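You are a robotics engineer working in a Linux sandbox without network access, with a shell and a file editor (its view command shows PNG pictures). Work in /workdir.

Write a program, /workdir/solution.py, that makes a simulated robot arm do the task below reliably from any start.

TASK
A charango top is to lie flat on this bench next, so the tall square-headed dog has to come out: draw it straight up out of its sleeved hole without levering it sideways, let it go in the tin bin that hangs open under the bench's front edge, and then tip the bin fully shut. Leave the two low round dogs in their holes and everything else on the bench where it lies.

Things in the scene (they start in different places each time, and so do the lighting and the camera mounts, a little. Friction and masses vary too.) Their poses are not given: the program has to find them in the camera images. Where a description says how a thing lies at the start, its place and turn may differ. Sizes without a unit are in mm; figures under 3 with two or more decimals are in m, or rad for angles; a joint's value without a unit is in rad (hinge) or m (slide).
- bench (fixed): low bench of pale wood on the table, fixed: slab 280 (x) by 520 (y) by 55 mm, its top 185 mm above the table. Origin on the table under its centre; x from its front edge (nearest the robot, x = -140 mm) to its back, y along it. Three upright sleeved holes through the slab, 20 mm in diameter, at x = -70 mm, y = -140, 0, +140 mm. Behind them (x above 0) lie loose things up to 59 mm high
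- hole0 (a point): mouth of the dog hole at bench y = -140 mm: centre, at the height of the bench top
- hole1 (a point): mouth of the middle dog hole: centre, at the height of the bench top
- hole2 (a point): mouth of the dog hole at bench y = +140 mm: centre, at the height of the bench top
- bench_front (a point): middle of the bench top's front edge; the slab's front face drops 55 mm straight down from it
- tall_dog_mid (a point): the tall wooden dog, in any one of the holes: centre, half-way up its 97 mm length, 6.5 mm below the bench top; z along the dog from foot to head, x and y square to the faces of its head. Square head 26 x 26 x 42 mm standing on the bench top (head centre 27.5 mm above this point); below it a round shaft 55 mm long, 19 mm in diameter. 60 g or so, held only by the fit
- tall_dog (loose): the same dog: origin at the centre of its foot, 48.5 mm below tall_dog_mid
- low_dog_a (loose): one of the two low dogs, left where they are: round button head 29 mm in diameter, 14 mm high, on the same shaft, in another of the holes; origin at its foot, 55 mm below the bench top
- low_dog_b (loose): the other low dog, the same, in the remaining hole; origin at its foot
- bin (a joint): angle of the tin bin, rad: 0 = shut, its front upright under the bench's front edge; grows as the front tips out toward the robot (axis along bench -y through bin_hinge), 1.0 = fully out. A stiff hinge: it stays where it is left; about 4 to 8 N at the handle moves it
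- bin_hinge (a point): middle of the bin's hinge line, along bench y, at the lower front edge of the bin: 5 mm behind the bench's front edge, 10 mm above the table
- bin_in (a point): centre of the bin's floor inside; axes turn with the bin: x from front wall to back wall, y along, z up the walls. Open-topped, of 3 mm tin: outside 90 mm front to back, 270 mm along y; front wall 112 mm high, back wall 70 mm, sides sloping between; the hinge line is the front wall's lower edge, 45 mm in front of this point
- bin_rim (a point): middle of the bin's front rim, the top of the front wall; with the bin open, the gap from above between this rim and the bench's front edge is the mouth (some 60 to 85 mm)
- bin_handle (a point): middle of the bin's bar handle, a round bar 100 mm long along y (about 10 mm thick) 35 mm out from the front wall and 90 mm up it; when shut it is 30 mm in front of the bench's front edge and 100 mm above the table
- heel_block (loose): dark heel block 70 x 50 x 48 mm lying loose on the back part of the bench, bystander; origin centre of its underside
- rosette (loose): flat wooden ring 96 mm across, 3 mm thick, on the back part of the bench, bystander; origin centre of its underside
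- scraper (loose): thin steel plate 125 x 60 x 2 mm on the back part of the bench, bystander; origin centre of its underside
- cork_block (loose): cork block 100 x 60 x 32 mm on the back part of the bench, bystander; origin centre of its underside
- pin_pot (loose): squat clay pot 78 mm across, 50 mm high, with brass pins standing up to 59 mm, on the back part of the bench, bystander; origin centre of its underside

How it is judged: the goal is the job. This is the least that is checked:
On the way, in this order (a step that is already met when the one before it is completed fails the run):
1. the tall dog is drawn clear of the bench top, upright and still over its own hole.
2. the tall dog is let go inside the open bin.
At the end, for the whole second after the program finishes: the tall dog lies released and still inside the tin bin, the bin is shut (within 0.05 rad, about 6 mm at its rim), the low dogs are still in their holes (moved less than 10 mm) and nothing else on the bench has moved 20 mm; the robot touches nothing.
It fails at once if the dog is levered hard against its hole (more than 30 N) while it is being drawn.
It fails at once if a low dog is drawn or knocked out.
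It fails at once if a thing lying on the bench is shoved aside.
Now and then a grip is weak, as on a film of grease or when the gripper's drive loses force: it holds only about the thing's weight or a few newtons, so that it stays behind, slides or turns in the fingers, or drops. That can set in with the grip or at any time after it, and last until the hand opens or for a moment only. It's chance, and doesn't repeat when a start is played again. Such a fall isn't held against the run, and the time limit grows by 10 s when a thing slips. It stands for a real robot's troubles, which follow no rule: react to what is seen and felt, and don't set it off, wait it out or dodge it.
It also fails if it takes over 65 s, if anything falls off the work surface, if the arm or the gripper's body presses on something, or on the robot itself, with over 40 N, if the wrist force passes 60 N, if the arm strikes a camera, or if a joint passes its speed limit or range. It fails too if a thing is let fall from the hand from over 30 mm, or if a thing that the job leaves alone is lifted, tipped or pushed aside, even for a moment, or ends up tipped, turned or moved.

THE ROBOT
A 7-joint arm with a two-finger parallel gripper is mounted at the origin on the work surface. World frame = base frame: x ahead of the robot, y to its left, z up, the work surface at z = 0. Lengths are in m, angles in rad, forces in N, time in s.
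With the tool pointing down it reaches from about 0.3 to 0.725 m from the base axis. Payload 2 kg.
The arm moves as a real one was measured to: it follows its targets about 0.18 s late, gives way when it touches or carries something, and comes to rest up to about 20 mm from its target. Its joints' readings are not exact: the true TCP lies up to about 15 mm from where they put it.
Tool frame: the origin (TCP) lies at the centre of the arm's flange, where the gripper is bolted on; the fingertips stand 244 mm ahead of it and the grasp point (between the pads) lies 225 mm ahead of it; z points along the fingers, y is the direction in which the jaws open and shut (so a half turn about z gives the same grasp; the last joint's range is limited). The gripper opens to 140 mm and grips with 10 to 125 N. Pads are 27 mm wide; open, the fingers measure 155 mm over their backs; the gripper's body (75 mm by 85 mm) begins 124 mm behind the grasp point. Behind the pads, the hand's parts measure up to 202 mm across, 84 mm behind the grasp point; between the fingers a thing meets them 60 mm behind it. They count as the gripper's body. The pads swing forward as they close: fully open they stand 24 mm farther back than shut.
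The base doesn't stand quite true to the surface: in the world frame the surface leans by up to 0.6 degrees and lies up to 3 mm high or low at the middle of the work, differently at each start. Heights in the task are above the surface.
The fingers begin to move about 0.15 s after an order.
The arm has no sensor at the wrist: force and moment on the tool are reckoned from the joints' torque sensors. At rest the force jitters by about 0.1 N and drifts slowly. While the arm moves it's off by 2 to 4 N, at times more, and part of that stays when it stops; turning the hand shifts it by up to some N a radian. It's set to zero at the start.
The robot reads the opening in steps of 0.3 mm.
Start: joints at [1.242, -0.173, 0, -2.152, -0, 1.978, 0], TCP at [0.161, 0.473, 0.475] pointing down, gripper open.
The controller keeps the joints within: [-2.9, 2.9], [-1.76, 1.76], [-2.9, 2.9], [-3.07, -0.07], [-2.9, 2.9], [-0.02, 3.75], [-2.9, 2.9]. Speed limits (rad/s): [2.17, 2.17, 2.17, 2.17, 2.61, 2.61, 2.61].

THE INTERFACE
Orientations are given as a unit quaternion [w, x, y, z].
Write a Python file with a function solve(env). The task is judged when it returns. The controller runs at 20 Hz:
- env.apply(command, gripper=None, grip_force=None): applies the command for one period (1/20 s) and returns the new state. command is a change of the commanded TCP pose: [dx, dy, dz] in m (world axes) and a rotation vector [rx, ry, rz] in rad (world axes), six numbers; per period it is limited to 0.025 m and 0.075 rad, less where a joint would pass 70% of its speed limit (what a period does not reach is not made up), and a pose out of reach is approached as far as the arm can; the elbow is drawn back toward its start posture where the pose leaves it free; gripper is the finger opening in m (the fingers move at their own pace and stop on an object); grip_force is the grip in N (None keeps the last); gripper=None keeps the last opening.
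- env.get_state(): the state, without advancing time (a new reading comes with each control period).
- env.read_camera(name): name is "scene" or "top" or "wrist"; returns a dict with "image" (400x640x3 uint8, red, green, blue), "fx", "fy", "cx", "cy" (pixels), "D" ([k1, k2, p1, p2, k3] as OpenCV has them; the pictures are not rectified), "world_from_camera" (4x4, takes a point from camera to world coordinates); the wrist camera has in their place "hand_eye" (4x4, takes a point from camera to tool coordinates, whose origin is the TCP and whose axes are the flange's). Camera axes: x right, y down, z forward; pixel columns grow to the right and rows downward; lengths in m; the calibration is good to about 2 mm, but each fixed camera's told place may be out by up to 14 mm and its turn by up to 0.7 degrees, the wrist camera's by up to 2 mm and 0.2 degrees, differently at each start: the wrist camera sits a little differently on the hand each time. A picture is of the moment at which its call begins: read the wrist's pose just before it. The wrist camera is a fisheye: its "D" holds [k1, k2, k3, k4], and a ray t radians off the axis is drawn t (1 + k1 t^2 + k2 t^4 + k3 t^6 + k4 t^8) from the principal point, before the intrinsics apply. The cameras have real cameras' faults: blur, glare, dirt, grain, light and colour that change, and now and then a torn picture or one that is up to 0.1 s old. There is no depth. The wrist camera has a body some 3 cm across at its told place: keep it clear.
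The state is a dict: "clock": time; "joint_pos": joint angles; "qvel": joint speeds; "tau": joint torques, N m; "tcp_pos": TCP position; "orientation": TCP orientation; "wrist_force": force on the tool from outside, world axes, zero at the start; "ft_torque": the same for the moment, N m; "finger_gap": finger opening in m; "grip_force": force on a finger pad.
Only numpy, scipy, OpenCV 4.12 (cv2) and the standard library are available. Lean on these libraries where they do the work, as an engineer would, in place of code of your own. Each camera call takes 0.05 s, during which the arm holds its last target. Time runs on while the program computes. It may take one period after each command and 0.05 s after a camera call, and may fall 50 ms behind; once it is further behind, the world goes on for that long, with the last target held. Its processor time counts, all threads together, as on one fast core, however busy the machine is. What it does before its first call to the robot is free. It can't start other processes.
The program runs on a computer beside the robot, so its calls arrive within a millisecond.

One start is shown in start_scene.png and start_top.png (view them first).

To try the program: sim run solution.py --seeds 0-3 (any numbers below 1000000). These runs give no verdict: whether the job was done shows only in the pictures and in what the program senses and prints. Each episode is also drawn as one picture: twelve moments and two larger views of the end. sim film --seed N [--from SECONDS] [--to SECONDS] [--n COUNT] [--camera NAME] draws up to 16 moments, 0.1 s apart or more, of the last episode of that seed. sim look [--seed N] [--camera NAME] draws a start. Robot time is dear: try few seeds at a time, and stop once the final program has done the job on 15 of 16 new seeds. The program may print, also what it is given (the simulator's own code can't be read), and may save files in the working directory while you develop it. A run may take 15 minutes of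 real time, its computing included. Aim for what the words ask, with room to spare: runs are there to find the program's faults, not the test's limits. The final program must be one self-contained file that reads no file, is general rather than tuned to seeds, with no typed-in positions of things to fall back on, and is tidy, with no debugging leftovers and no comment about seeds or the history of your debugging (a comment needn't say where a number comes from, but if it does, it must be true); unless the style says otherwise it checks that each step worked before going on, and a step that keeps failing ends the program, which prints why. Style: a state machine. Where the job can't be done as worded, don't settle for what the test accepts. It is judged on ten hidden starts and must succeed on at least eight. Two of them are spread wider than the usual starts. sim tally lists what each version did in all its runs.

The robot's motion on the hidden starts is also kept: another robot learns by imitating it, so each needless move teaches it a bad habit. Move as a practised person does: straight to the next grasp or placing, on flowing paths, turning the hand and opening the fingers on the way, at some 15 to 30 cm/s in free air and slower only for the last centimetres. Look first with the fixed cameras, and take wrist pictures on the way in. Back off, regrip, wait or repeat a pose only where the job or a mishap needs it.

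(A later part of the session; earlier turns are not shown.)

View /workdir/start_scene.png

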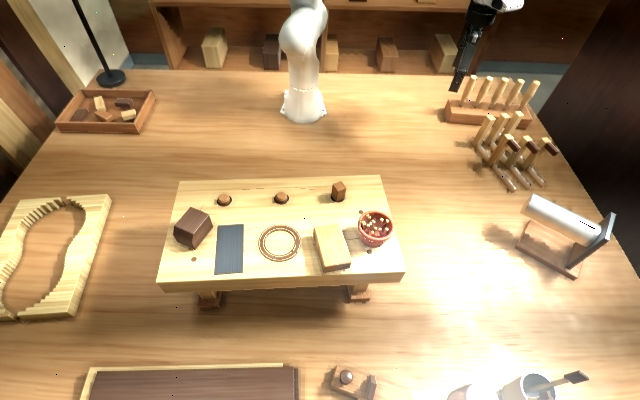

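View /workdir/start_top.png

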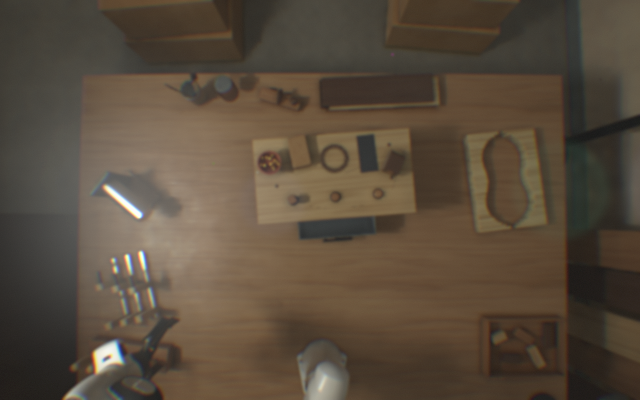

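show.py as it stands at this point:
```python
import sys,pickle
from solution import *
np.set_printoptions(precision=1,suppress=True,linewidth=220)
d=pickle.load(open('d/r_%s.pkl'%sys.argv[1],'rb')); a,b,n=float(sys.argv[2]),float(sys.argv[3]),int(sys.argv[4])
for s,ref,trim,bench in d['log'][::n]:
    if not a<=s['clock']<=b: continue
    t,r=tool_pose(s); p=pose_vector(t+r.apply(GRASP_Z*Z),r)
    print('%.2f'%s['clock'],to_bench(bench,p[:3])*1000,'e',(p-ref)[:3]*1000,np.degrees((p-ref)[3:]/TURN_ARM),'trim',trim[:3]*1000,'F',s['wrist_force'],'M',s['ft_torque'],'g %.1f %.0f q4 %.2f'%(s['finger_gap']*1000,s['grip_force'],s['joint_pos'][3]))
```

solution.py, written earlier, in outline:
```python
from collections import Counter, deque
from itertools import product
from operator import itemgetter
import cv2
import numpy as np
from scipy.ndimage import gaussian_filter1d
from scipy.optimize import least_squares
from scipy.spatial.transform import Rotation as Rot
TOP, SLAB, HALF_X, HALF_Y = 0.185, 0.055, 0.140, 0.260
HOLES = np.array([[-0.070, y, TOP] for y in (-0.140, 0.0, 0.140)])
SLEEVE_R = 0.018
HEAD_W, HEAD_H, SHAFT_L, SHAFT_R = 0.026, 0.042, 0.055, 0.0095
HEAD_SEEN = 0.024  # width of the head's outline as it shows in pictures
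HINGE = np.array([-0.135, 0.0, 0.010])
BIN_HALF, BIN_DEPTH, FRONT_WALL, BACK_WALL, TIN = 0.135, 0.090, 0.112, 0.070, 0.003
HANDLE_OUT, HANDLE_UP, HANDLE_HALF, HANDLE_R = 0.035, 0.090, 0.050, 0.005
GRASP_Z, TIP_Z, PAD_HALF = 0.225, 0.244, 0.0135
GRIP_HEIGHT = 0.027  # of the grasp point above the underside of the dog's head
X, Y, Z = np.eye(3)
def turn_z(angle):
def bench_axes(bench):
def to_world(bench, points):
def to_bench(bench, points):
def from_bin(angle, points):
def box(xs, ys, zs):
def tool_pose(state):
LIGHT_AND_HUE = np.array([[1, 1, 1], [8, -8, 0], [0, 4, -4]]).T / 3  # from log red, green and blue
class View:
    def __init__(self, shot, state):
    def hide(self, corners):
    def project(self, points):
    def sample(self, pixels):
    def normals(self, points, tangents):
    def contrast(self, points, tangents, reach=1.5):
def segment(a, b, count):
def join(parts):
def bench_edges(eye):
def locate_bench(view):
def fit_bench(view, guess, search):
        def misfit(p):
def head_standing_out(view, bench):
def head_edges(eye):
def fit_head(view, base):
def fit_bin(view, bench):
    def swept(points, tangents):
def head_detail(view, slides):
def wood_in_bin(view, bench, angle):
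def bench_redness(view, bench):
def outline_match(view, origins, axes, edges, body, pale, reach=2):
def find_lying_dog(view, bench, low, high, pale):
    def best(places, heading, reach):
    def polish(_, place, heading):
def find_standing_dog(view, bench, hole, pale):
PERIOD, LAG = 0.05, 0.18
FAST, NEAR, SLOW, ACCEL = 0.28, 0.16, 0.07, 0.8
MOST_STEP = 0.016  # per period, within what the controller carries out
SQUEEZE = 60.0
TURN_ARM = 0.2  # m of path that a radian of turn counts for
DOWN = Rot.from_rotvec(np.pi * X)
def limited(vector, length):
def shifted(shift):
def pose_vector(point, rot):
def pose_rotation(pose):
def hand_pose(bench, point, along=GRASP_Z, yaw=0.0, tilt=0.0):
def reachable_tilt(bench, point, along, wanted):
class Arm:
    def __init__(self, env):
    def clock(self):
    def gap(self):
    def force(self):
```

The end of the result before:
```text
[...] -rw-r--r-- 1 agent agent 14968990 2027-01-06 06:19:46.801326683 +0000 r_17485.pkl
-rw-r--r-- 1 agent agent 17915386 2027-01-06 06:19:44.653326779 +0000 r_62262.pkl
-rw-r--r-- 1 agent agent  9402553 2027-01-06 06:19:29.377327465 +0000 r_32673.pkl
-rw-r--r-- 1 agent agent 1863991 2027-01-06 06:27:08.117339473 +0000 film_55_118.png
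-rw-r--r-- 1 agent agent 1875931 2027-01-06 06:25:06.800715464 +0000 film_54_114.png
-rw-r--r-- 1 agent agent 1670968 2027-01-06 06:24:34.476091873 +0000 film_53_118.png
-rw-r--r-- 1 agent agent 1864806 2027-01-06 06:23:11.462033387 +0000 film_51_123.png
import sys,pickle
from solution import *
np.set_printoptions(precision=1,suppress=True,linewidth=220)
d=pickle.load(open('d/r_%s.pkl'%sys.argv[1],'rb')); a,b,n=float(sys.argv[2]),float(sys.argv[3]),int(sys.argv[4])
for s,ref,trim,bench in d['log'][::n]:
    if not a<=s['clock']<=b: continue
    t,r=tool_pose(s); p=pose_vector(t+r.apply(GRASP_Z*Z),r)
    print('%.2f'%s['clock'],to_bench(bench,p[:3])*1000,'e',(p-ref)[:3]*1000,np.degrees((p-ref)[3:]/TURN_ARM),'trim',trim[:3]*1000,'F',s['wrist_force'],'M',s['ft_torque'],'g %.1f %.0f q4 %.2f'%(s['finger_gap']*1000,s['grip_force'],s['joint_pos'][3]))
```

```bash
cd /workdir && cp old/r_32763.pkl old/r_26308.pkl d/ && for k in 32763 26308; do echo == $k; python3 show.py $k 4 11 3 | cut -c1-28,95-230; done
```

View /workdir/pics/film_53_118.png

```text
== 32763
4.10 [ -69.6 -139.5  306.5]  0.2 -1. ] M [-0.1 -0.3  0. ] g 70.0 0 q4 -1.37
4.30 [ -66.3 -142.6  304.6] -1.  -0.4] M [ 0.1 -0.4  0.2] g 70.0 0 q4 -1.36
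4.50 [ -65.  -139.2  299.9] -0.4  1.4] M [0.2 0.1 0.1] g 70.0 0 q4 -1.37
4.70 [ -63.  -141.6  276.1] -0.6  0.9] M [ 0.2 -0.1  0.2] g 70.0 0 q4 -1.43
4.90 [ -65.8 -143.9  248.8] -1.4 -1.2] M [ 0.2 -0.1  0.2] g 70.0 0 q4 -1.50
5.05 [ -68.1 -141.5  237.4] 7 -0.4] M [0.3 0.  0.2] g 70.0 0 q4 -1.54
5.20 [ -67.8 -139.1  231.9]   -0.2] M [ 0.2 -0.2  0.2] g 70.0 0 q4 -1.57
5.35 [ -68.3 -139.3  221.6] 5 -0.5] M [ 0.1 -0.2  0.1] g 70.0 0 q4 -1.59
5.50 [ -71.1 -139.3  212. ] 5 -1.4] M [ 0.1 -0.2  0.1] g 70.0 0 q4 -1.62
5.65 [ -71.7 -139.1  209.4] 7 -0.3] M [ 0.1 -0.1  0.1] g 60.0 0 q4 -1.62
5.80 [ -71.1 -138.3  209.1] 5  2.8] M [0.6 0.8 0.2] g 24.3 60 q4 -1.62
6.00 [ -71.  -138.2  210.2] -1.6 -0.8] M [0.4 0.  0.2] g 24.3 60 q4 -1.62
6.15 [ -70.8 -138.3  212.6] -0.7 -2.6] M [0.4 0.2 0.2] g 24.3 60 q4 -1.62
6.30 [ -71.3 -138.4  221.1] .6  0.4 -1.8] M [0.  0.2 0. ] g 24.3 60 q4 -1.62
6.45 [ -71.7 -138.5  234.7] .  -0.9 -1.7] M [0.2 0.  0.2] g 24.3 60 q4 -1.60
6.65 [ -72.1 -138.5  252.2] .6 -0.2 -1.9] M [-0.   0.1  0.1] g 24.3 60 q4 -1.57
6.80 [ -71.9 -138.6  261.4] .7  0.7 -1.1] M [-0.1 -0.  -0. ] g 24.3 60 q4 -1.55
6.95 [ -70.4 -138.3  272. ] .4 -1.4 -1.8] M [ 0.2 -0.   0.2] g 24.3 60 q4 -1.52
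7.15 [ -69.7 -138.2  287. ] -1.3 -0.7] M [0.2 0.1 0.2] g 24.3 60 q4 -1.49
7.30 [ -70.5 -138.1  295.4] .  -0.9 -0.8] M [ 0.  -0.2  0.1] g 24.3 60 q4 -1.48
7.45 [ -81.  -133.   301.1] -1.1 -1.4] M [ 0.1 -0.3  0.1] g 24.3 60 q4 -1.54
7.60 [-102.5 -122.5  302.2] .3 -0.2 -1.4] M [-0.1 -0.2 -0. ] g 24.3 60 q4 -1.70
7.75 [-133.9 -104.4  300.9] [ 0.1 -0.3 -0.3] M [-0.1  0.3 -0. ] g 24.3 60 q4 -1.90
7.90 [-169.1  -80.7  296.4] [-1.6 -0.5  0.4] M [0.2 0.6 0.1] g 24.3 60 q4 -2.11
8.05 [-192.9  -64.7  287.2] .7 -0.3 -0.2] M [0.2 0.4 0.2] g 24.3 60 q4 -2.27
8.20 [-201.   -58.6  266.1] .7  0.5  0.1] M [0.3 0.4 0.2] g 24.3 60 q4 -2.42
8.35 [-210.1  -62.6  230.8] .1 -0.9 -0.3] M [0.1 0.8 0.2] g 24.3 60 q4 -2.57
8.50 [-224.9  -66.4  195.9] -1.5 -3.5] M [-0.1  0.9  0. ] g 24.8 42 q4 -2.70
8.65 [-225.9  -58.4  177.1] .5 -1.2 -2. ] M [0.  1.3 0.1] g 24.0 64 q4 -2.78
8.80 [-209.7  -45.3  169.8] .   0.7  0.4] M [0.2 1.2 0.2] g 24.0 64 q4 -2.81
8.95 [-199.2  -42.7  149.9] .6  0.4 -0.9] M [0.1 1.1 0.2] g 24.0 64 q4 -2.80
9.10 [-200.5  -51.8  121.9] 2 1.6 3.1] M [ 0.6 -1.8  0.2] g 24.0 65 q4 -2.77
9.25 [-189.8  -59.8  114.3] .8 -0.1 -2. ] M [-0.1  0.8 -0.1] g 24.0 64 q4 -2.73
9.40 [-181.6  -57.3  107.2] -0.3 -1. ] M [0.  0.6 0.1] g 24.0 64 q4 -2.69
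9.55 [-177.4  -56.7  103.5]  0.9 -1.8] M [0.1 0.1 0.2] g 24.0 64 q4 -2.68
9.70 [-176.5  -59.9  102.9] 1  0.3] M [0.2 0.5 0.2] g 24.0 64 q4 -2.67
9.85 [-178.4  -62.2  101.2] -0.5  0.1] M [0.1 1.2 0.1] g 49.9 0 q4 -2.67
10.00 [-179.7  -64.   100.9]2.5  1.2 -0.1] M [ 0.   1.1 -0.1] g 49.9 0 q4 -2.67
10.15 [-182.1  -68.4  105.1]1.4 -1.5 -1.8] M [0.1 0.9 0.3] g 49.9 0 q4 -2.67
10.35 [-193.3  -71.   127.8]1.8 -0.9 -1.2] M [0.  0.8 0.2] g 49.9 0 q4 -2.71
10.50 [-205.6  -69.2  145.7] -1.3  0.7] M [0.2 1.  0.4] g 49.9 0 q4 -2.75
10.65 [-226.6  -70.5  148.9] -0.4  0.6] M [0.2 0.8 0.4] g 27.6 0 q4 -2.79
10.80 [-248.2  -78.6  138.7]  1.1 -0.6] M [-0.1  1.1 -0.2] g 0.0 0 q4 -2.80
10.95 [-261.1  -84.3  126.1] -2.2 -0.1] M [0.1 0.9 0.3] g 0.0 0 q4 -2.80
== 26308
4.05 [-66.3   2.1 287.5] e [1.1] M [0.3 0.1 0.1] g 70.0 0 q4 -1.50
4.20 [-63.    1.8 271.7] e [0.2] M [0.3 0.2 0.3] g 70.0 0 q4 -1.53
4.40 [-65.2  -3.5 245. ] e [] M [0.2 0.4 0.4] g 70.0 0 q4 -1.60
4.55 [-67.2  -2.2 232.7] e [1. ] M [0.2 0.2 0.2] g 70.0 0 q4 -1.63
4.70 [-66.4   2.6 224.6] e [0.9] M [0.4 0.2 0.2] g 70.0 0 q4 -1.65
4.85 [-67.2   4.  216.2] e [] M [0.5 0.2 0.3] g 70.0 0 q4 -1.68
5.00 [-69.3   0.5 210.9] e [0.7] M [0.2 0.2 0.2] g 70.0 0 q4 -1.69
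5.15 [-70.3  -2.4 210.1] e [9 -1. ] M [0.2 0.2 0.2] g 47.7 0 q4 -1.69
5.35 [-69.5   2.1 212.8] e [1.2] M [0.3 0.1 0.3] g 24.0 60 q4 -1.70
5.50 [-69.4   1.7 212.7] e [9 -2. ] M [ 0.4 -0.   0.3] g 24.0 60 q4 -1.70
5.65 [-69.2   1.4 217.1] e [-2.6 -3. ] M [0.6 0.2 0.2] g 24.0 60 q4 -1.70
5.80 [-69.8   1.1 227.5] e [-0.4 -2.9] M [0.4 0.2 0.3] g 24.0 60 q4 -1.69
6.00 [-70.7   0.6 245.8] e [-2.  -1.7] M [0.3 0.2 0.2] g 24.0 60 q4 -1.66
6.15 [-71.1   0.4 256.2] e [-2.2 -1.7] M [0.3 0.3 0.3] g 24.0 60 q4 -1.65
6.30 [-71.2   0.3 265.9] e [-1.4 -2.9] M [0.4 0.2 0.2] g 24.0 60 q4 -1.62
6.50 [-71.2   0.5 281.3] e [-3.2 -2. ] M [0.4 0.2 0.2] g 24.0 60 q4 -1.58
6.65 [-71.    0.3 291.2] e [7 -1.6] M [0.3 0.1 0.1] g 24.0 60 q4 -1.56
6.80 [-73.4  -1.1 299.4] e [8 -2.3] M [0.4 0.1 0.3] g 24.0 60 q4 -1.57
6.95 [-88.7  -2.4 303.8] e [8 -0.3] M [0.2 0.2 0.3] g 24.0 60 q4 -1.65
7.10 [-116.    -3.7  303.4] .1 -2.4  0.1] M [0.2 0.4 0.3] g 24.0 60 q4 -1.84
7.25 [-154.9   -3.4  299.7] .5 -2.4 -1.6] M [0.3 0.7 0.4] g 24.0 60 q4 -2.05
7.40 [-186.9   -0.2  290.4] .7 -0.8 -0.2] M [0.3 0.9 0.2] g 24.0 60 q4 -2.23
7.55 [-198.9    2.1  267.9] .9 -1.9 -0.3] M [0.4 0.8 0.2] g 24.0 60 q4 -2.41
7.70 [-203.2    0.6  230.9] .  -2.3 -1.6] M [0.4 1.1 0.3] g 24.0 60 q4 -2.59
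7.85 [-212.4   -1.7  195.3] .6 -1.2 -1.8] M [0.2 1.4 0.3] g 24.0 60 q4 -2.73
8.00 [-217.3   -2.5  177.1] [-0.2 -2.7 -2.3] M [0.4 1.4 0.2] g 24.0 60 q4 -2.81
8.15 [-209.4    1.8  169.8] -0.5 -0.6] M [0.3 1.4 0.2] g 24.0 60 q4 -2.84
8.30 [-198.     6.9  149.9] .2 -2.1 -0.6] M [0.4 1.3 0.2] g 24.0 60 q4 -2.85
8.45 [-193.7    4.8  120.6] -0.8 -3.1] M [0.4 1.4 0.2] g 24.0 60 q4 -2.83
8.60 [-183.4   -1.   109.2] .8 -2.2 -1. ] M [0.3 1.4 0.3] g 24.0 60 q4 -2.80
8.75 [-177.2   -1.1  105.7] -3.6 -0.7] M [0.4 1.4 0.3] g 24.0 60 q4 -2.79
8.90 [-174.8    2.8  104.4] -3.2 -2.7] M [0.6 1.3 0.2] g 24.0 60 q4 -2.78
9.05 [-174.8    3.4  101.6] -0.5 -0.1] M [0.2 1.4 0.2] g 24.0 60 q4 -2.78
9.20 [-174.6    0.4   98.7] 8 -0.7] M [0.2 1.4 0.1] g 24.0 60 q4 -2.78
9.35 [-173.    -1.7   98.7] -1.8  0.5] M [0.3 1.2 0.1] g 49.9 0 q4 -2.77
9.50 [-171.6   -1.7  100.6] .8 -1.3 -2.6] M [0.5 1.3 0.3] g 49.9 0 q4 -2.77
9.65 [-170.7   -3.9  108.1] .8 -2.  -1.1] M [0.4 1.1 0.1] g 49.9 0 q4 -2.77
9.85 [-183.2   -7.6  131.7] .3 -2.4 -0.7] M [0.4 1.1 0.1] g 49.9 0 q4 -2.79
10.00 [-197.1   -9.2  149.7] -0.8 -0.7] M [0.5 1.2 0.3] g 49.9 0 q4 -2.82
10.15 [-215.1  -19.4  154.1] -1.3 -0.2] M [0.6 1.2 0.3] g 27.6 0 q4 -2.85
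10.30 [-231.3  -42.1  146.6]  0.5 -0.7] M [0.3 1.2 0.2] g 0.0 0 q4 -2.86
10.45 [-246.2  -67.2  139.6] -2.1 -1.2] M [0.3 1.3 0.3] g 0.0 0 q4 -2.85
10.60 [-252.6  -84.9  139.4] -2.3 -1.2] M [0.3 1.2 0.2] g 0.0 0 q4 -2.83
10.75 [-254.   -90.1  131.2]0.8 -3.6  0.9] M [0.3 1.1 0.2] g 0.0 0 q4 -2.82
10.90 [-248.4  -85.6  110.7]0.7 -1.1 -0.6] M [0.3 1.  0.1] g 0.0 0 q4 -2.82
```

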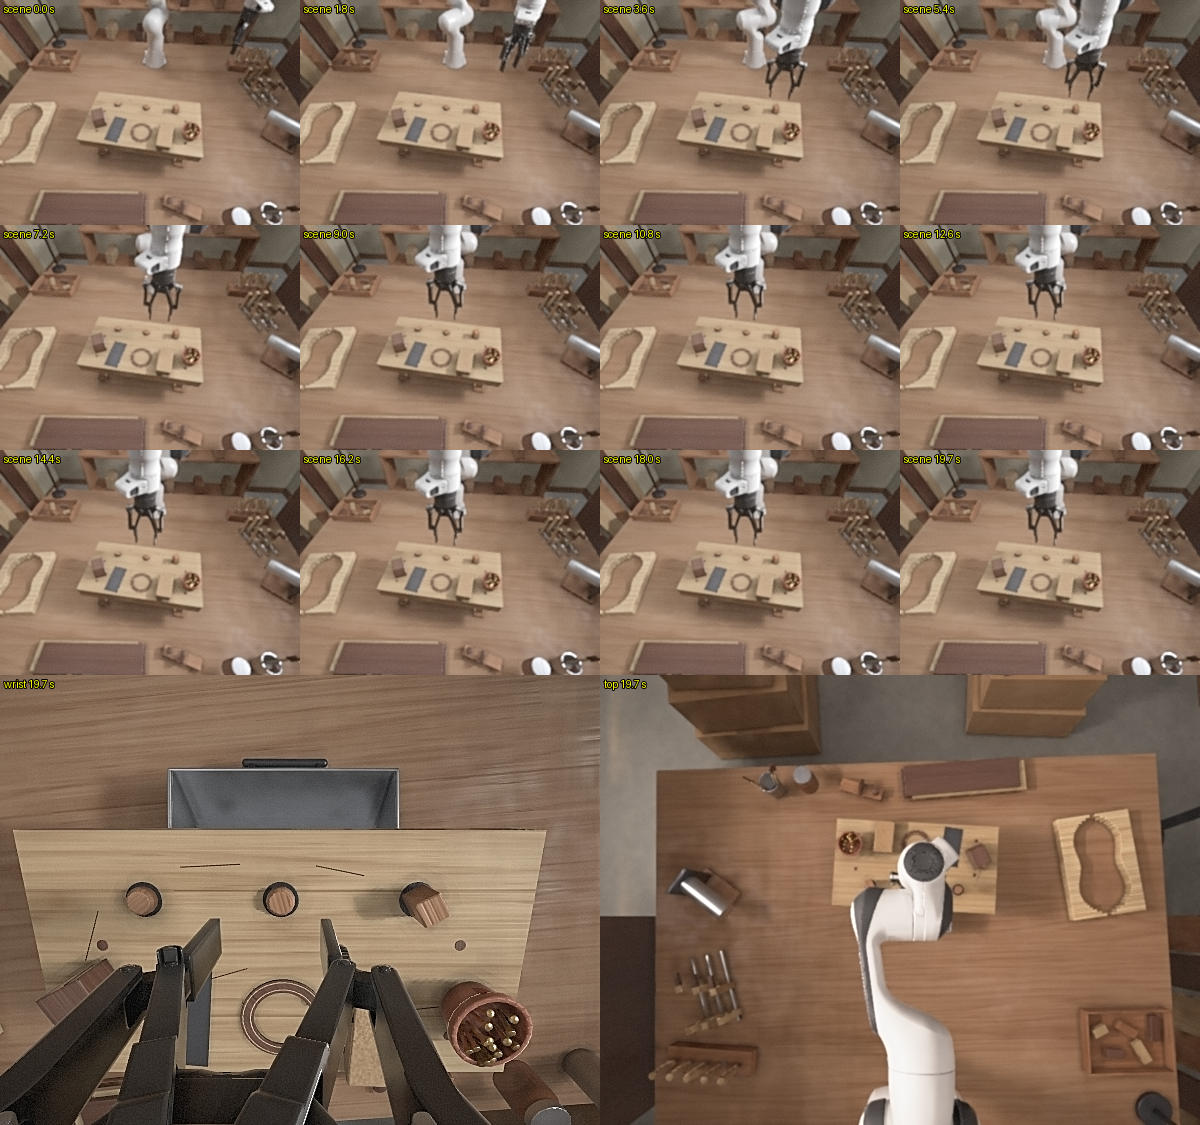

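```bash
cd /workdir && python3 show.py 32763 8.2 10.0 1 | sed 's/e \[.*F/F/'; sim film --seed 114 --from 8.2 --to 10.6 --n 16 --camera wrist
```

```text
8.20 [-201.   -58.6  266.1] F [-1.7  0.5  0.1] M [0.3 0.4 0.2] g 24.3 60 q4 -2.42
8.25 [-202.9  -58.8  255.6] F [-0.4  0.6 -0.6] M [0.2 0.4 0.1] g 24.3 60 q4 -2.47
8.30 [-205.8  -60.3  243.7] F [-1.1 -0.2  0.1] M [0.2 0.7 0.2] g 24.3 60 q4 -2.52
8.35 [-210.1  -62.6  230.8] F [-2.1 -0.9 -0.3] M [0.1 0.8 0.2] g 24.3 60 q4 -2.57
8.40 [-215.2  -64.9  218. ] F [-1.8  0.2 -2.2] M [-0.1  0.8 -0.1] g 24.3 60 q4 -2.62
8.45 [-220.4  -66.3  206.1] F [-2.1 -1.3 -2.1] M [-0.1  1.   0.1] g 24.3 60 q4 -2.66
8.50 [-224.9  -66.4  195.9] F [-3.5 -1.5 -3.5] M [-0.1  0.9  0. ] g 24.8 42 q4 -2.70
8.55 [-227.7  -65.   187.7] F [-2.2 -2.4 -2.4] M [0.  1.3 0.2] g 25.7 8 q4 -2.74
8.60 [-228.   -62.3  181.6] F [-3.3 -1.7 -1.3] M [0.  1.4 0.2] g 25.9 4 q4 -2.76
8.65 [-225.9  -58.4  177.1] F [-3.5 -1.2 -2. ] M [0.  1.3 0.1] g 24.0 64 q4 -2.78
8.70 [-221.5  -53.7  174.3] F [-3.6  0.2 -1. ] M [0.  1.3 0.1] g 24.0 64 q4 -2.80
8.75 [-215.8  -49.   172.2] F [-2.2 -0.1 -0.1] M [0.2 1.2 0.3] g 24.0 64 q4 -2.81
8.80 [-209.7  -45.3  169.8] F [-2.   0.7  0.4] M [0.2 1.2 0.2] g 24.0 64 q4 -2.81
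8.85 [-204.3  -43.1  165.7] F [-1.2 -0.4  0.1] M [0.1 0.8 0.3] g 24.0 64 q4 -2.81
8.90 [-200.8  -42.1  158.9] F [-1.6  0.6 -0.1] M [0.1 0.9 0.2] g 24.0 64 q4 -2.81
8.95 [-199.2  -42.7  149.9] F [-1.6  0.4 -0.9] M [0.1 1.1 0.2] g 24.0 64 q4 -2.80
9.00 [-199.2  -44.8  139.9] F [-1.9  0.1 -1.8] M [0.  1.2 0.2] g 24.0 64 q4 -2.80
9.05 [-200.1  -48.   130.1] F [-2.   0.  -1.7] M [0.  1.4 0.1] g 24.0 64 q4 -2.79
9.10 [-200.5  -51.8  121.9] F [0.2 1.6 3.1] M [ 0.6 -1.8  0.2] g 24.0 65 q4 -2.77
9.15 [-197.   -55.9  118.9] F [-1.9 -0.3  0.4] M [-0.   0.6  0.1] g 24.0 64 q4 -2.76
9.20 [-193.2  -58.5  116.7] F [-1.4 -1.  -1.6] M [-0.1  0.8  0.1] g 24.0 64 q4 -2.74
9.25 [-189.8  -59.8  114.3] F [-1.8 -0.1 -2. ] M [-0.1  0.8 -0.1] g 24.0 64 q4 -2.73
9.30 [-186.6  -59.7  111.9] F [-1.5 -0.3 -0.2] M [-0.   1.2 -0. ] g 24.0 64 q4 -2.71
9.35 [-183.8  -58.6  109.5] F [0.  1.4 0.2] M [-0.1  1.3 -0.3] g 24.0 64 q4 -2.70
9.40 [-181.6  -57.3  107.2] F [-0.8 -0.3 -1. ] M [0.  0.6 0.1] g 24.0 64 q4 -2.69
9.45 [-179.6  -56.4  105.5] F [-1.3 -0.2 -0.7] M [0.1 0.6 0.2] g 24.0 64 q4 -2.69
9.50 [-178.2  -56.1  104.3] F [-1.7  0.4 -0.6] M [0.1 0.4 0.2] g 24.0 64 q4 -2.68
9.55 [-177.4  -56.7  103.5] F [-0.3  0.9 -1.8] M [0.1 0.1 0.2] g 24.0 64 q4 -2.68
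9.60 [-177.   -58.   103.2] F [-1.4 -0.9  0.2] M [0.1 0.5 0.2] g 24.0 64 q4 -2.67
9.65 [-176.7  -59.1  103.1] F [-1.3 -0.5  0.5] M [0.2 0.6 0.3] g 24.0 64 q4 -2.67
9.70 [-176.5  -59.9  102.9] F [-1.6 -0.1  0.3] M [0.2 0.5 0.2] g 24.0 64 q4 -2.67
9.75 [-176.7  -60.6  102.6] F [-1.7 -0.3 -0.5] M [0.  0.9 0.1] g 34.0 0 q4 -2.67
9.80 [-177.6  -61.4  101.9] F [-1.4  0.2 -0.7] M [-0.  1.  0.] g 46.3 0 q4 -2.67
9.85 [-178.4  -62.2  101.2] F [-0.6 -0.5  0.1] M [0.1 1.2 0.1] g 49.9 0 q4 -2.67
9.90 [-179.2  -63.   100.6] F [-2.2  0.6  0.1] M [ 0.   1.2 -0. ] g 49.9 0 q4 -2.67
9.95 [-179.6  -63.5  100.5] F [-2.2 -0.3 -0.8] M [0.1 1.2 0.1] g 49.9 0 q4 -2.67
10.00 [-179.7  -64.   100.9] F [-2.5  1.2 -0.1] M [ 0.   1.1 -0.1] g 49.9 0 q4 -2.67
picture: /workdir/pics/part_1_114.png
```

View /workdir/pics/part_1_114.png

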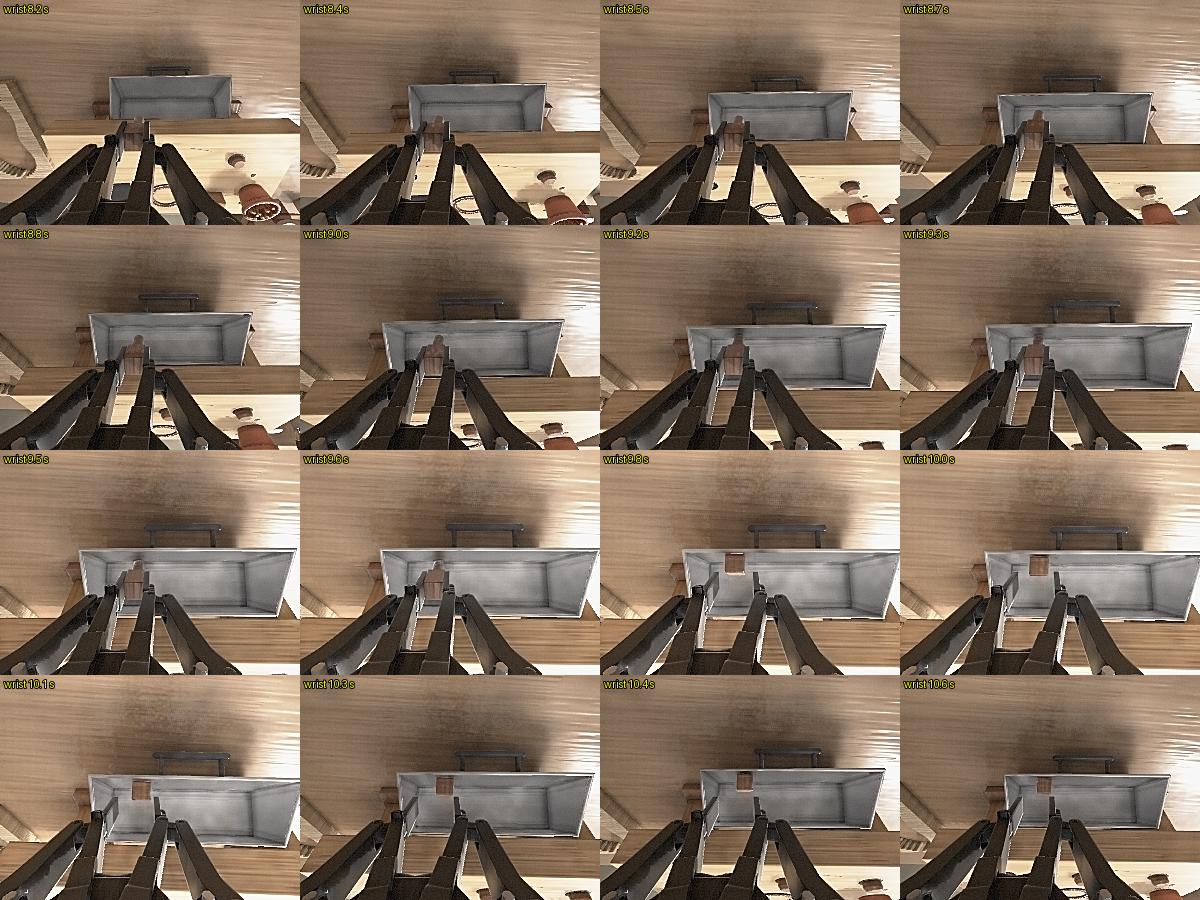

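```bash
cd /workdir && cat wrap.py fr.py; sim film --seed 123 --from 8.4 --to 9.9 --n 16 --camera wrist
```

```text

import pickle as _p, hashlib as _h
np.set_printoptions(precision=4,suppress=True,linewidth=200)
_solve=solve
class _Env:
    def __init__(s,e): s.e=e; s.log=[]; s.fr=[]; s.job=None
    def get_state(s): return s.e.get_state()
    def apply(s,c,g=None,f=None):
        g=_hook(s,g)
        st=s.e.apply(c,g,f); s.log.append((st,_J[0].arm.reference.copy(),_J[0].arm.trim.copy(),_J[0].bench)); return st
    def read_camera(s,n):
        st=s.e.get_state(); r=s.e.read_camera(n); s.fr.append((n,st,r,_J[0].bench)); return r
_J=[]
def _hook(s,g): return g
_i=Job.__init__
def _init(self,env): _J.append(self); _i(self,env)
Job.__init__=_init
def solve(env):
    _J.clear(); e=_Env(env)
    try: _solve(e)
    finally:
        k='%d'%(int(abs(e.fr[0][2]['world_from_camera'][0,3])*1e7)%100000)
        print('log',k); _p.dump(dict(log=e.log,fr=e.fr,hole=_J[0].hole,ang=_J[0].bin_angles),open('/workdir/d/r_%s.pkl'%k,'wb'))
import sys,pickle,cv2,numpy as np
rows=[]
for k in sys.argv[2:]:
    d=pickle.load(open('d/r_%s.pkl'%k,'rb')); n=int(sys.argv[1])
    for _,s,r,_ in d['fr'][-n:]:
        im=r['image'][...,::-1].copy(); cv2.putText(im,'%s %.2f'%(k,s['clock']),(5,20),0,.7,(0,255,0),2); rows.append(im)
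while len(rows)%3: rows.append(rows[0]*0)
cv2.imwrite('pics/r.png',np.vstack([np.hstack(rows[i:i+3]) for i in range(0,len(rows),3)]))
picture: /workdir/pics/part_2_123.png
```

View /workdir/pics/part_2_123.png

```bash
cd /workdir && python3 - <<'E'
import pickle,glob
from solution import *
np.set_printoptions(precision=3,suppress=True,linewidth=200)
for f in sorted(glob.glob('old/r_*.pkl')):
    d=pickle.load(open(f,'rb'))
    n,s,r,b=d['fr'][-1]
    v=View(r,s); a=np.median(d['ang'][1:] or d['ang'])
    L=d['log']
    # last opening from a held dog
    i=[k for k in range(1,len(L)) if L[k-1][0]['grip_force']>20 and L[k][0]['grip_force']<20 and L[k][0]['finger_gap']>.026 and L[k-1][0]['finger_gap']>.02]
    t,R=tool_pose(L[i[-1]-1][0]); foot=to_bench(b,t+R.apply(FOOT_Z*Z)); ax=-R.apply(Z)@bench_axes(b)
    c,sn=np.cos(a),np.sin(a); loc=(foot-HINGE)@np.array([[c,0,sn],[0,1,0],[-sn,0,c]]).T
    print(f,'before %.2f after %.2f (%.2f)'%(a,*fit_bin(v,b)),'tilt %.2f'%np.arctan2(-ax[0],ax[2]),'foot in bin',loc*1000, 'dips',[round(L[k][0]['clock'],2) for k in i])
E
```

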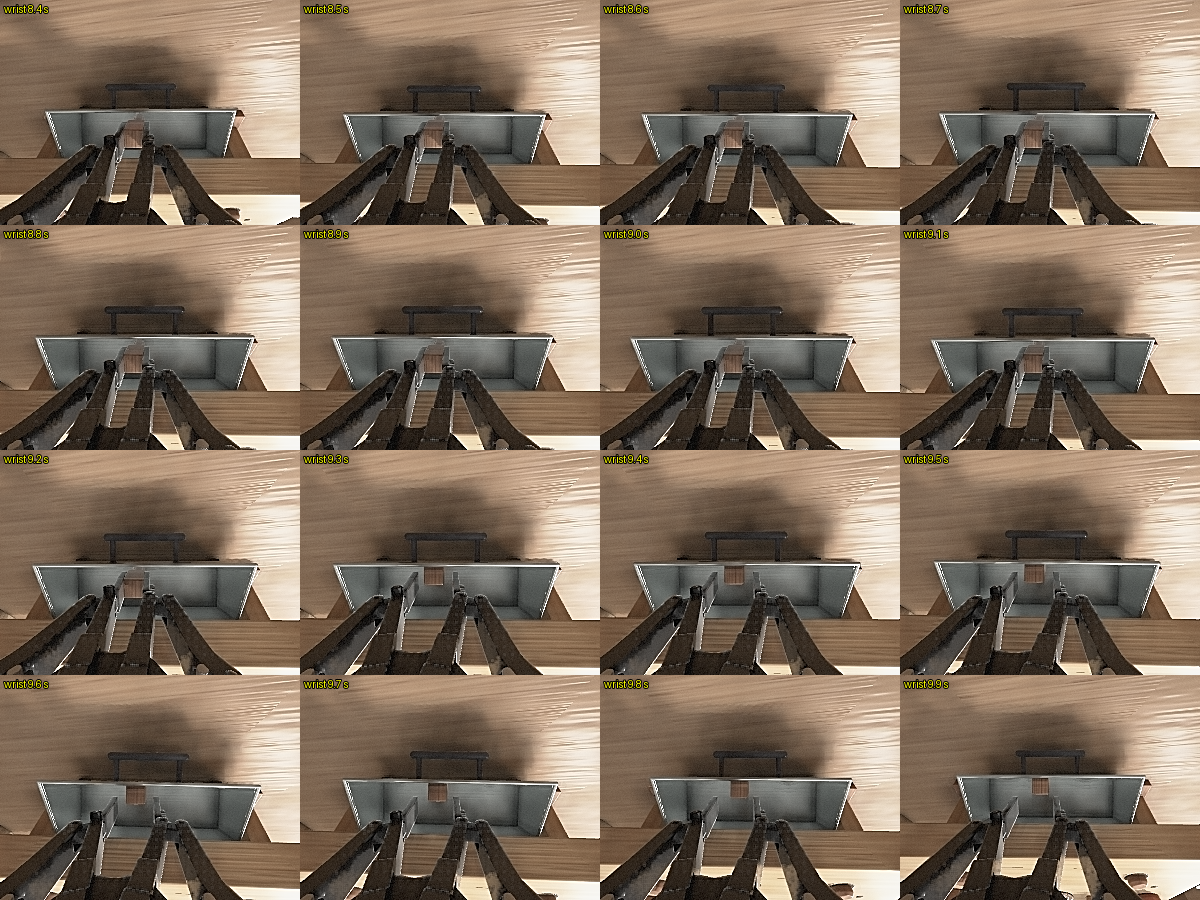

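```text
old/r_13533.pkl before 0.69 after 0.73 (0.29) tilt 0.47 foot in bin [11.949 59.571 12.502] dips [6.35, 8.45, 13.2]
old/r_17485.pkl before 0.82 after 0.78 (0.29) tilt 0.48 foot in bin [ 8.553 -1.025 10.183] dips [6.85, 21.57]
old/r_24726.pkl before 0.73 after 0.70 (0.52) tilt 0.51 foot in bin [ 12.346 -59.688  13.175] dips [12.25]
old/r_26308.pkl before 0.74 after 0.72 (0.49) tilt 0.52 foot in bin [12.431  0.469 12.206] dips [9.25]
old/r_32088.pkl before 0.87 after 0.87 (0.81) tilt 0.05 foot in bin [ 192.242 -115.587  102.496] dips [6.69]
old/r_32673.pkl before 0.84 after 0.92 (0.90) tilt 0.09 foot in bin [174.365 105.953 118.087] dips [6.72]
old/r_32763.pkl before 0.92 after 0.82 (0.28) tilt 0.55 foot in bin [ 19.327 -60.406  12.851] dips [9.75]
old/r_38632.pkl before 0.93 after 0.87 (0.34) tilt 0.53 foot in bin [14.171  1.745 14.035] dips [9.25]
old/r_44209.pkl before 0.85 after 0.91 (0.30) tilt 0.55 foot in bin [15.467 56.165 13.628] dips [8.85]
old/r_58403.pkl before 0.83 after 0.83 (0.32) tilt 0.55 foot in bin [13.433 -1.93  13.742] dips [9.0]
old/r_59730.pkl before 0.74 after 0.73 (0.35) tilt 0.52 foot in bin [ 15.683 -57.464  15.239] dips [9.65]
old/r_59966.pkl before 0.85 after 0.83 (0.30) tilt 0.55 foot in bin [ 13.163 -60.562  13.996] dips [8.7]
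old/r_62262.pkl before 0.80 after 0.77 (0.33) tilt 0.55 foot in bin [15.932  2.03  17.679] dips [5.77, 14.16]
old/r_69063.pkl before 0.88 after 0.86 (0.31) tilt 0.49 foot in bin [ 14.18  -60.964  13.776] dips [9.9]
old/r_73048.pkl before 0.89 after 0.89 (0.31) tilt 0.55 foot in bin [15.024 58.827 13.934] dips [9.15]
old/r_99300.pkl before 0.73 after 0.74 (0.46) tilt 0.51 foot in bin [ 12.695 -60.379  12.873] dips [9.25]
```

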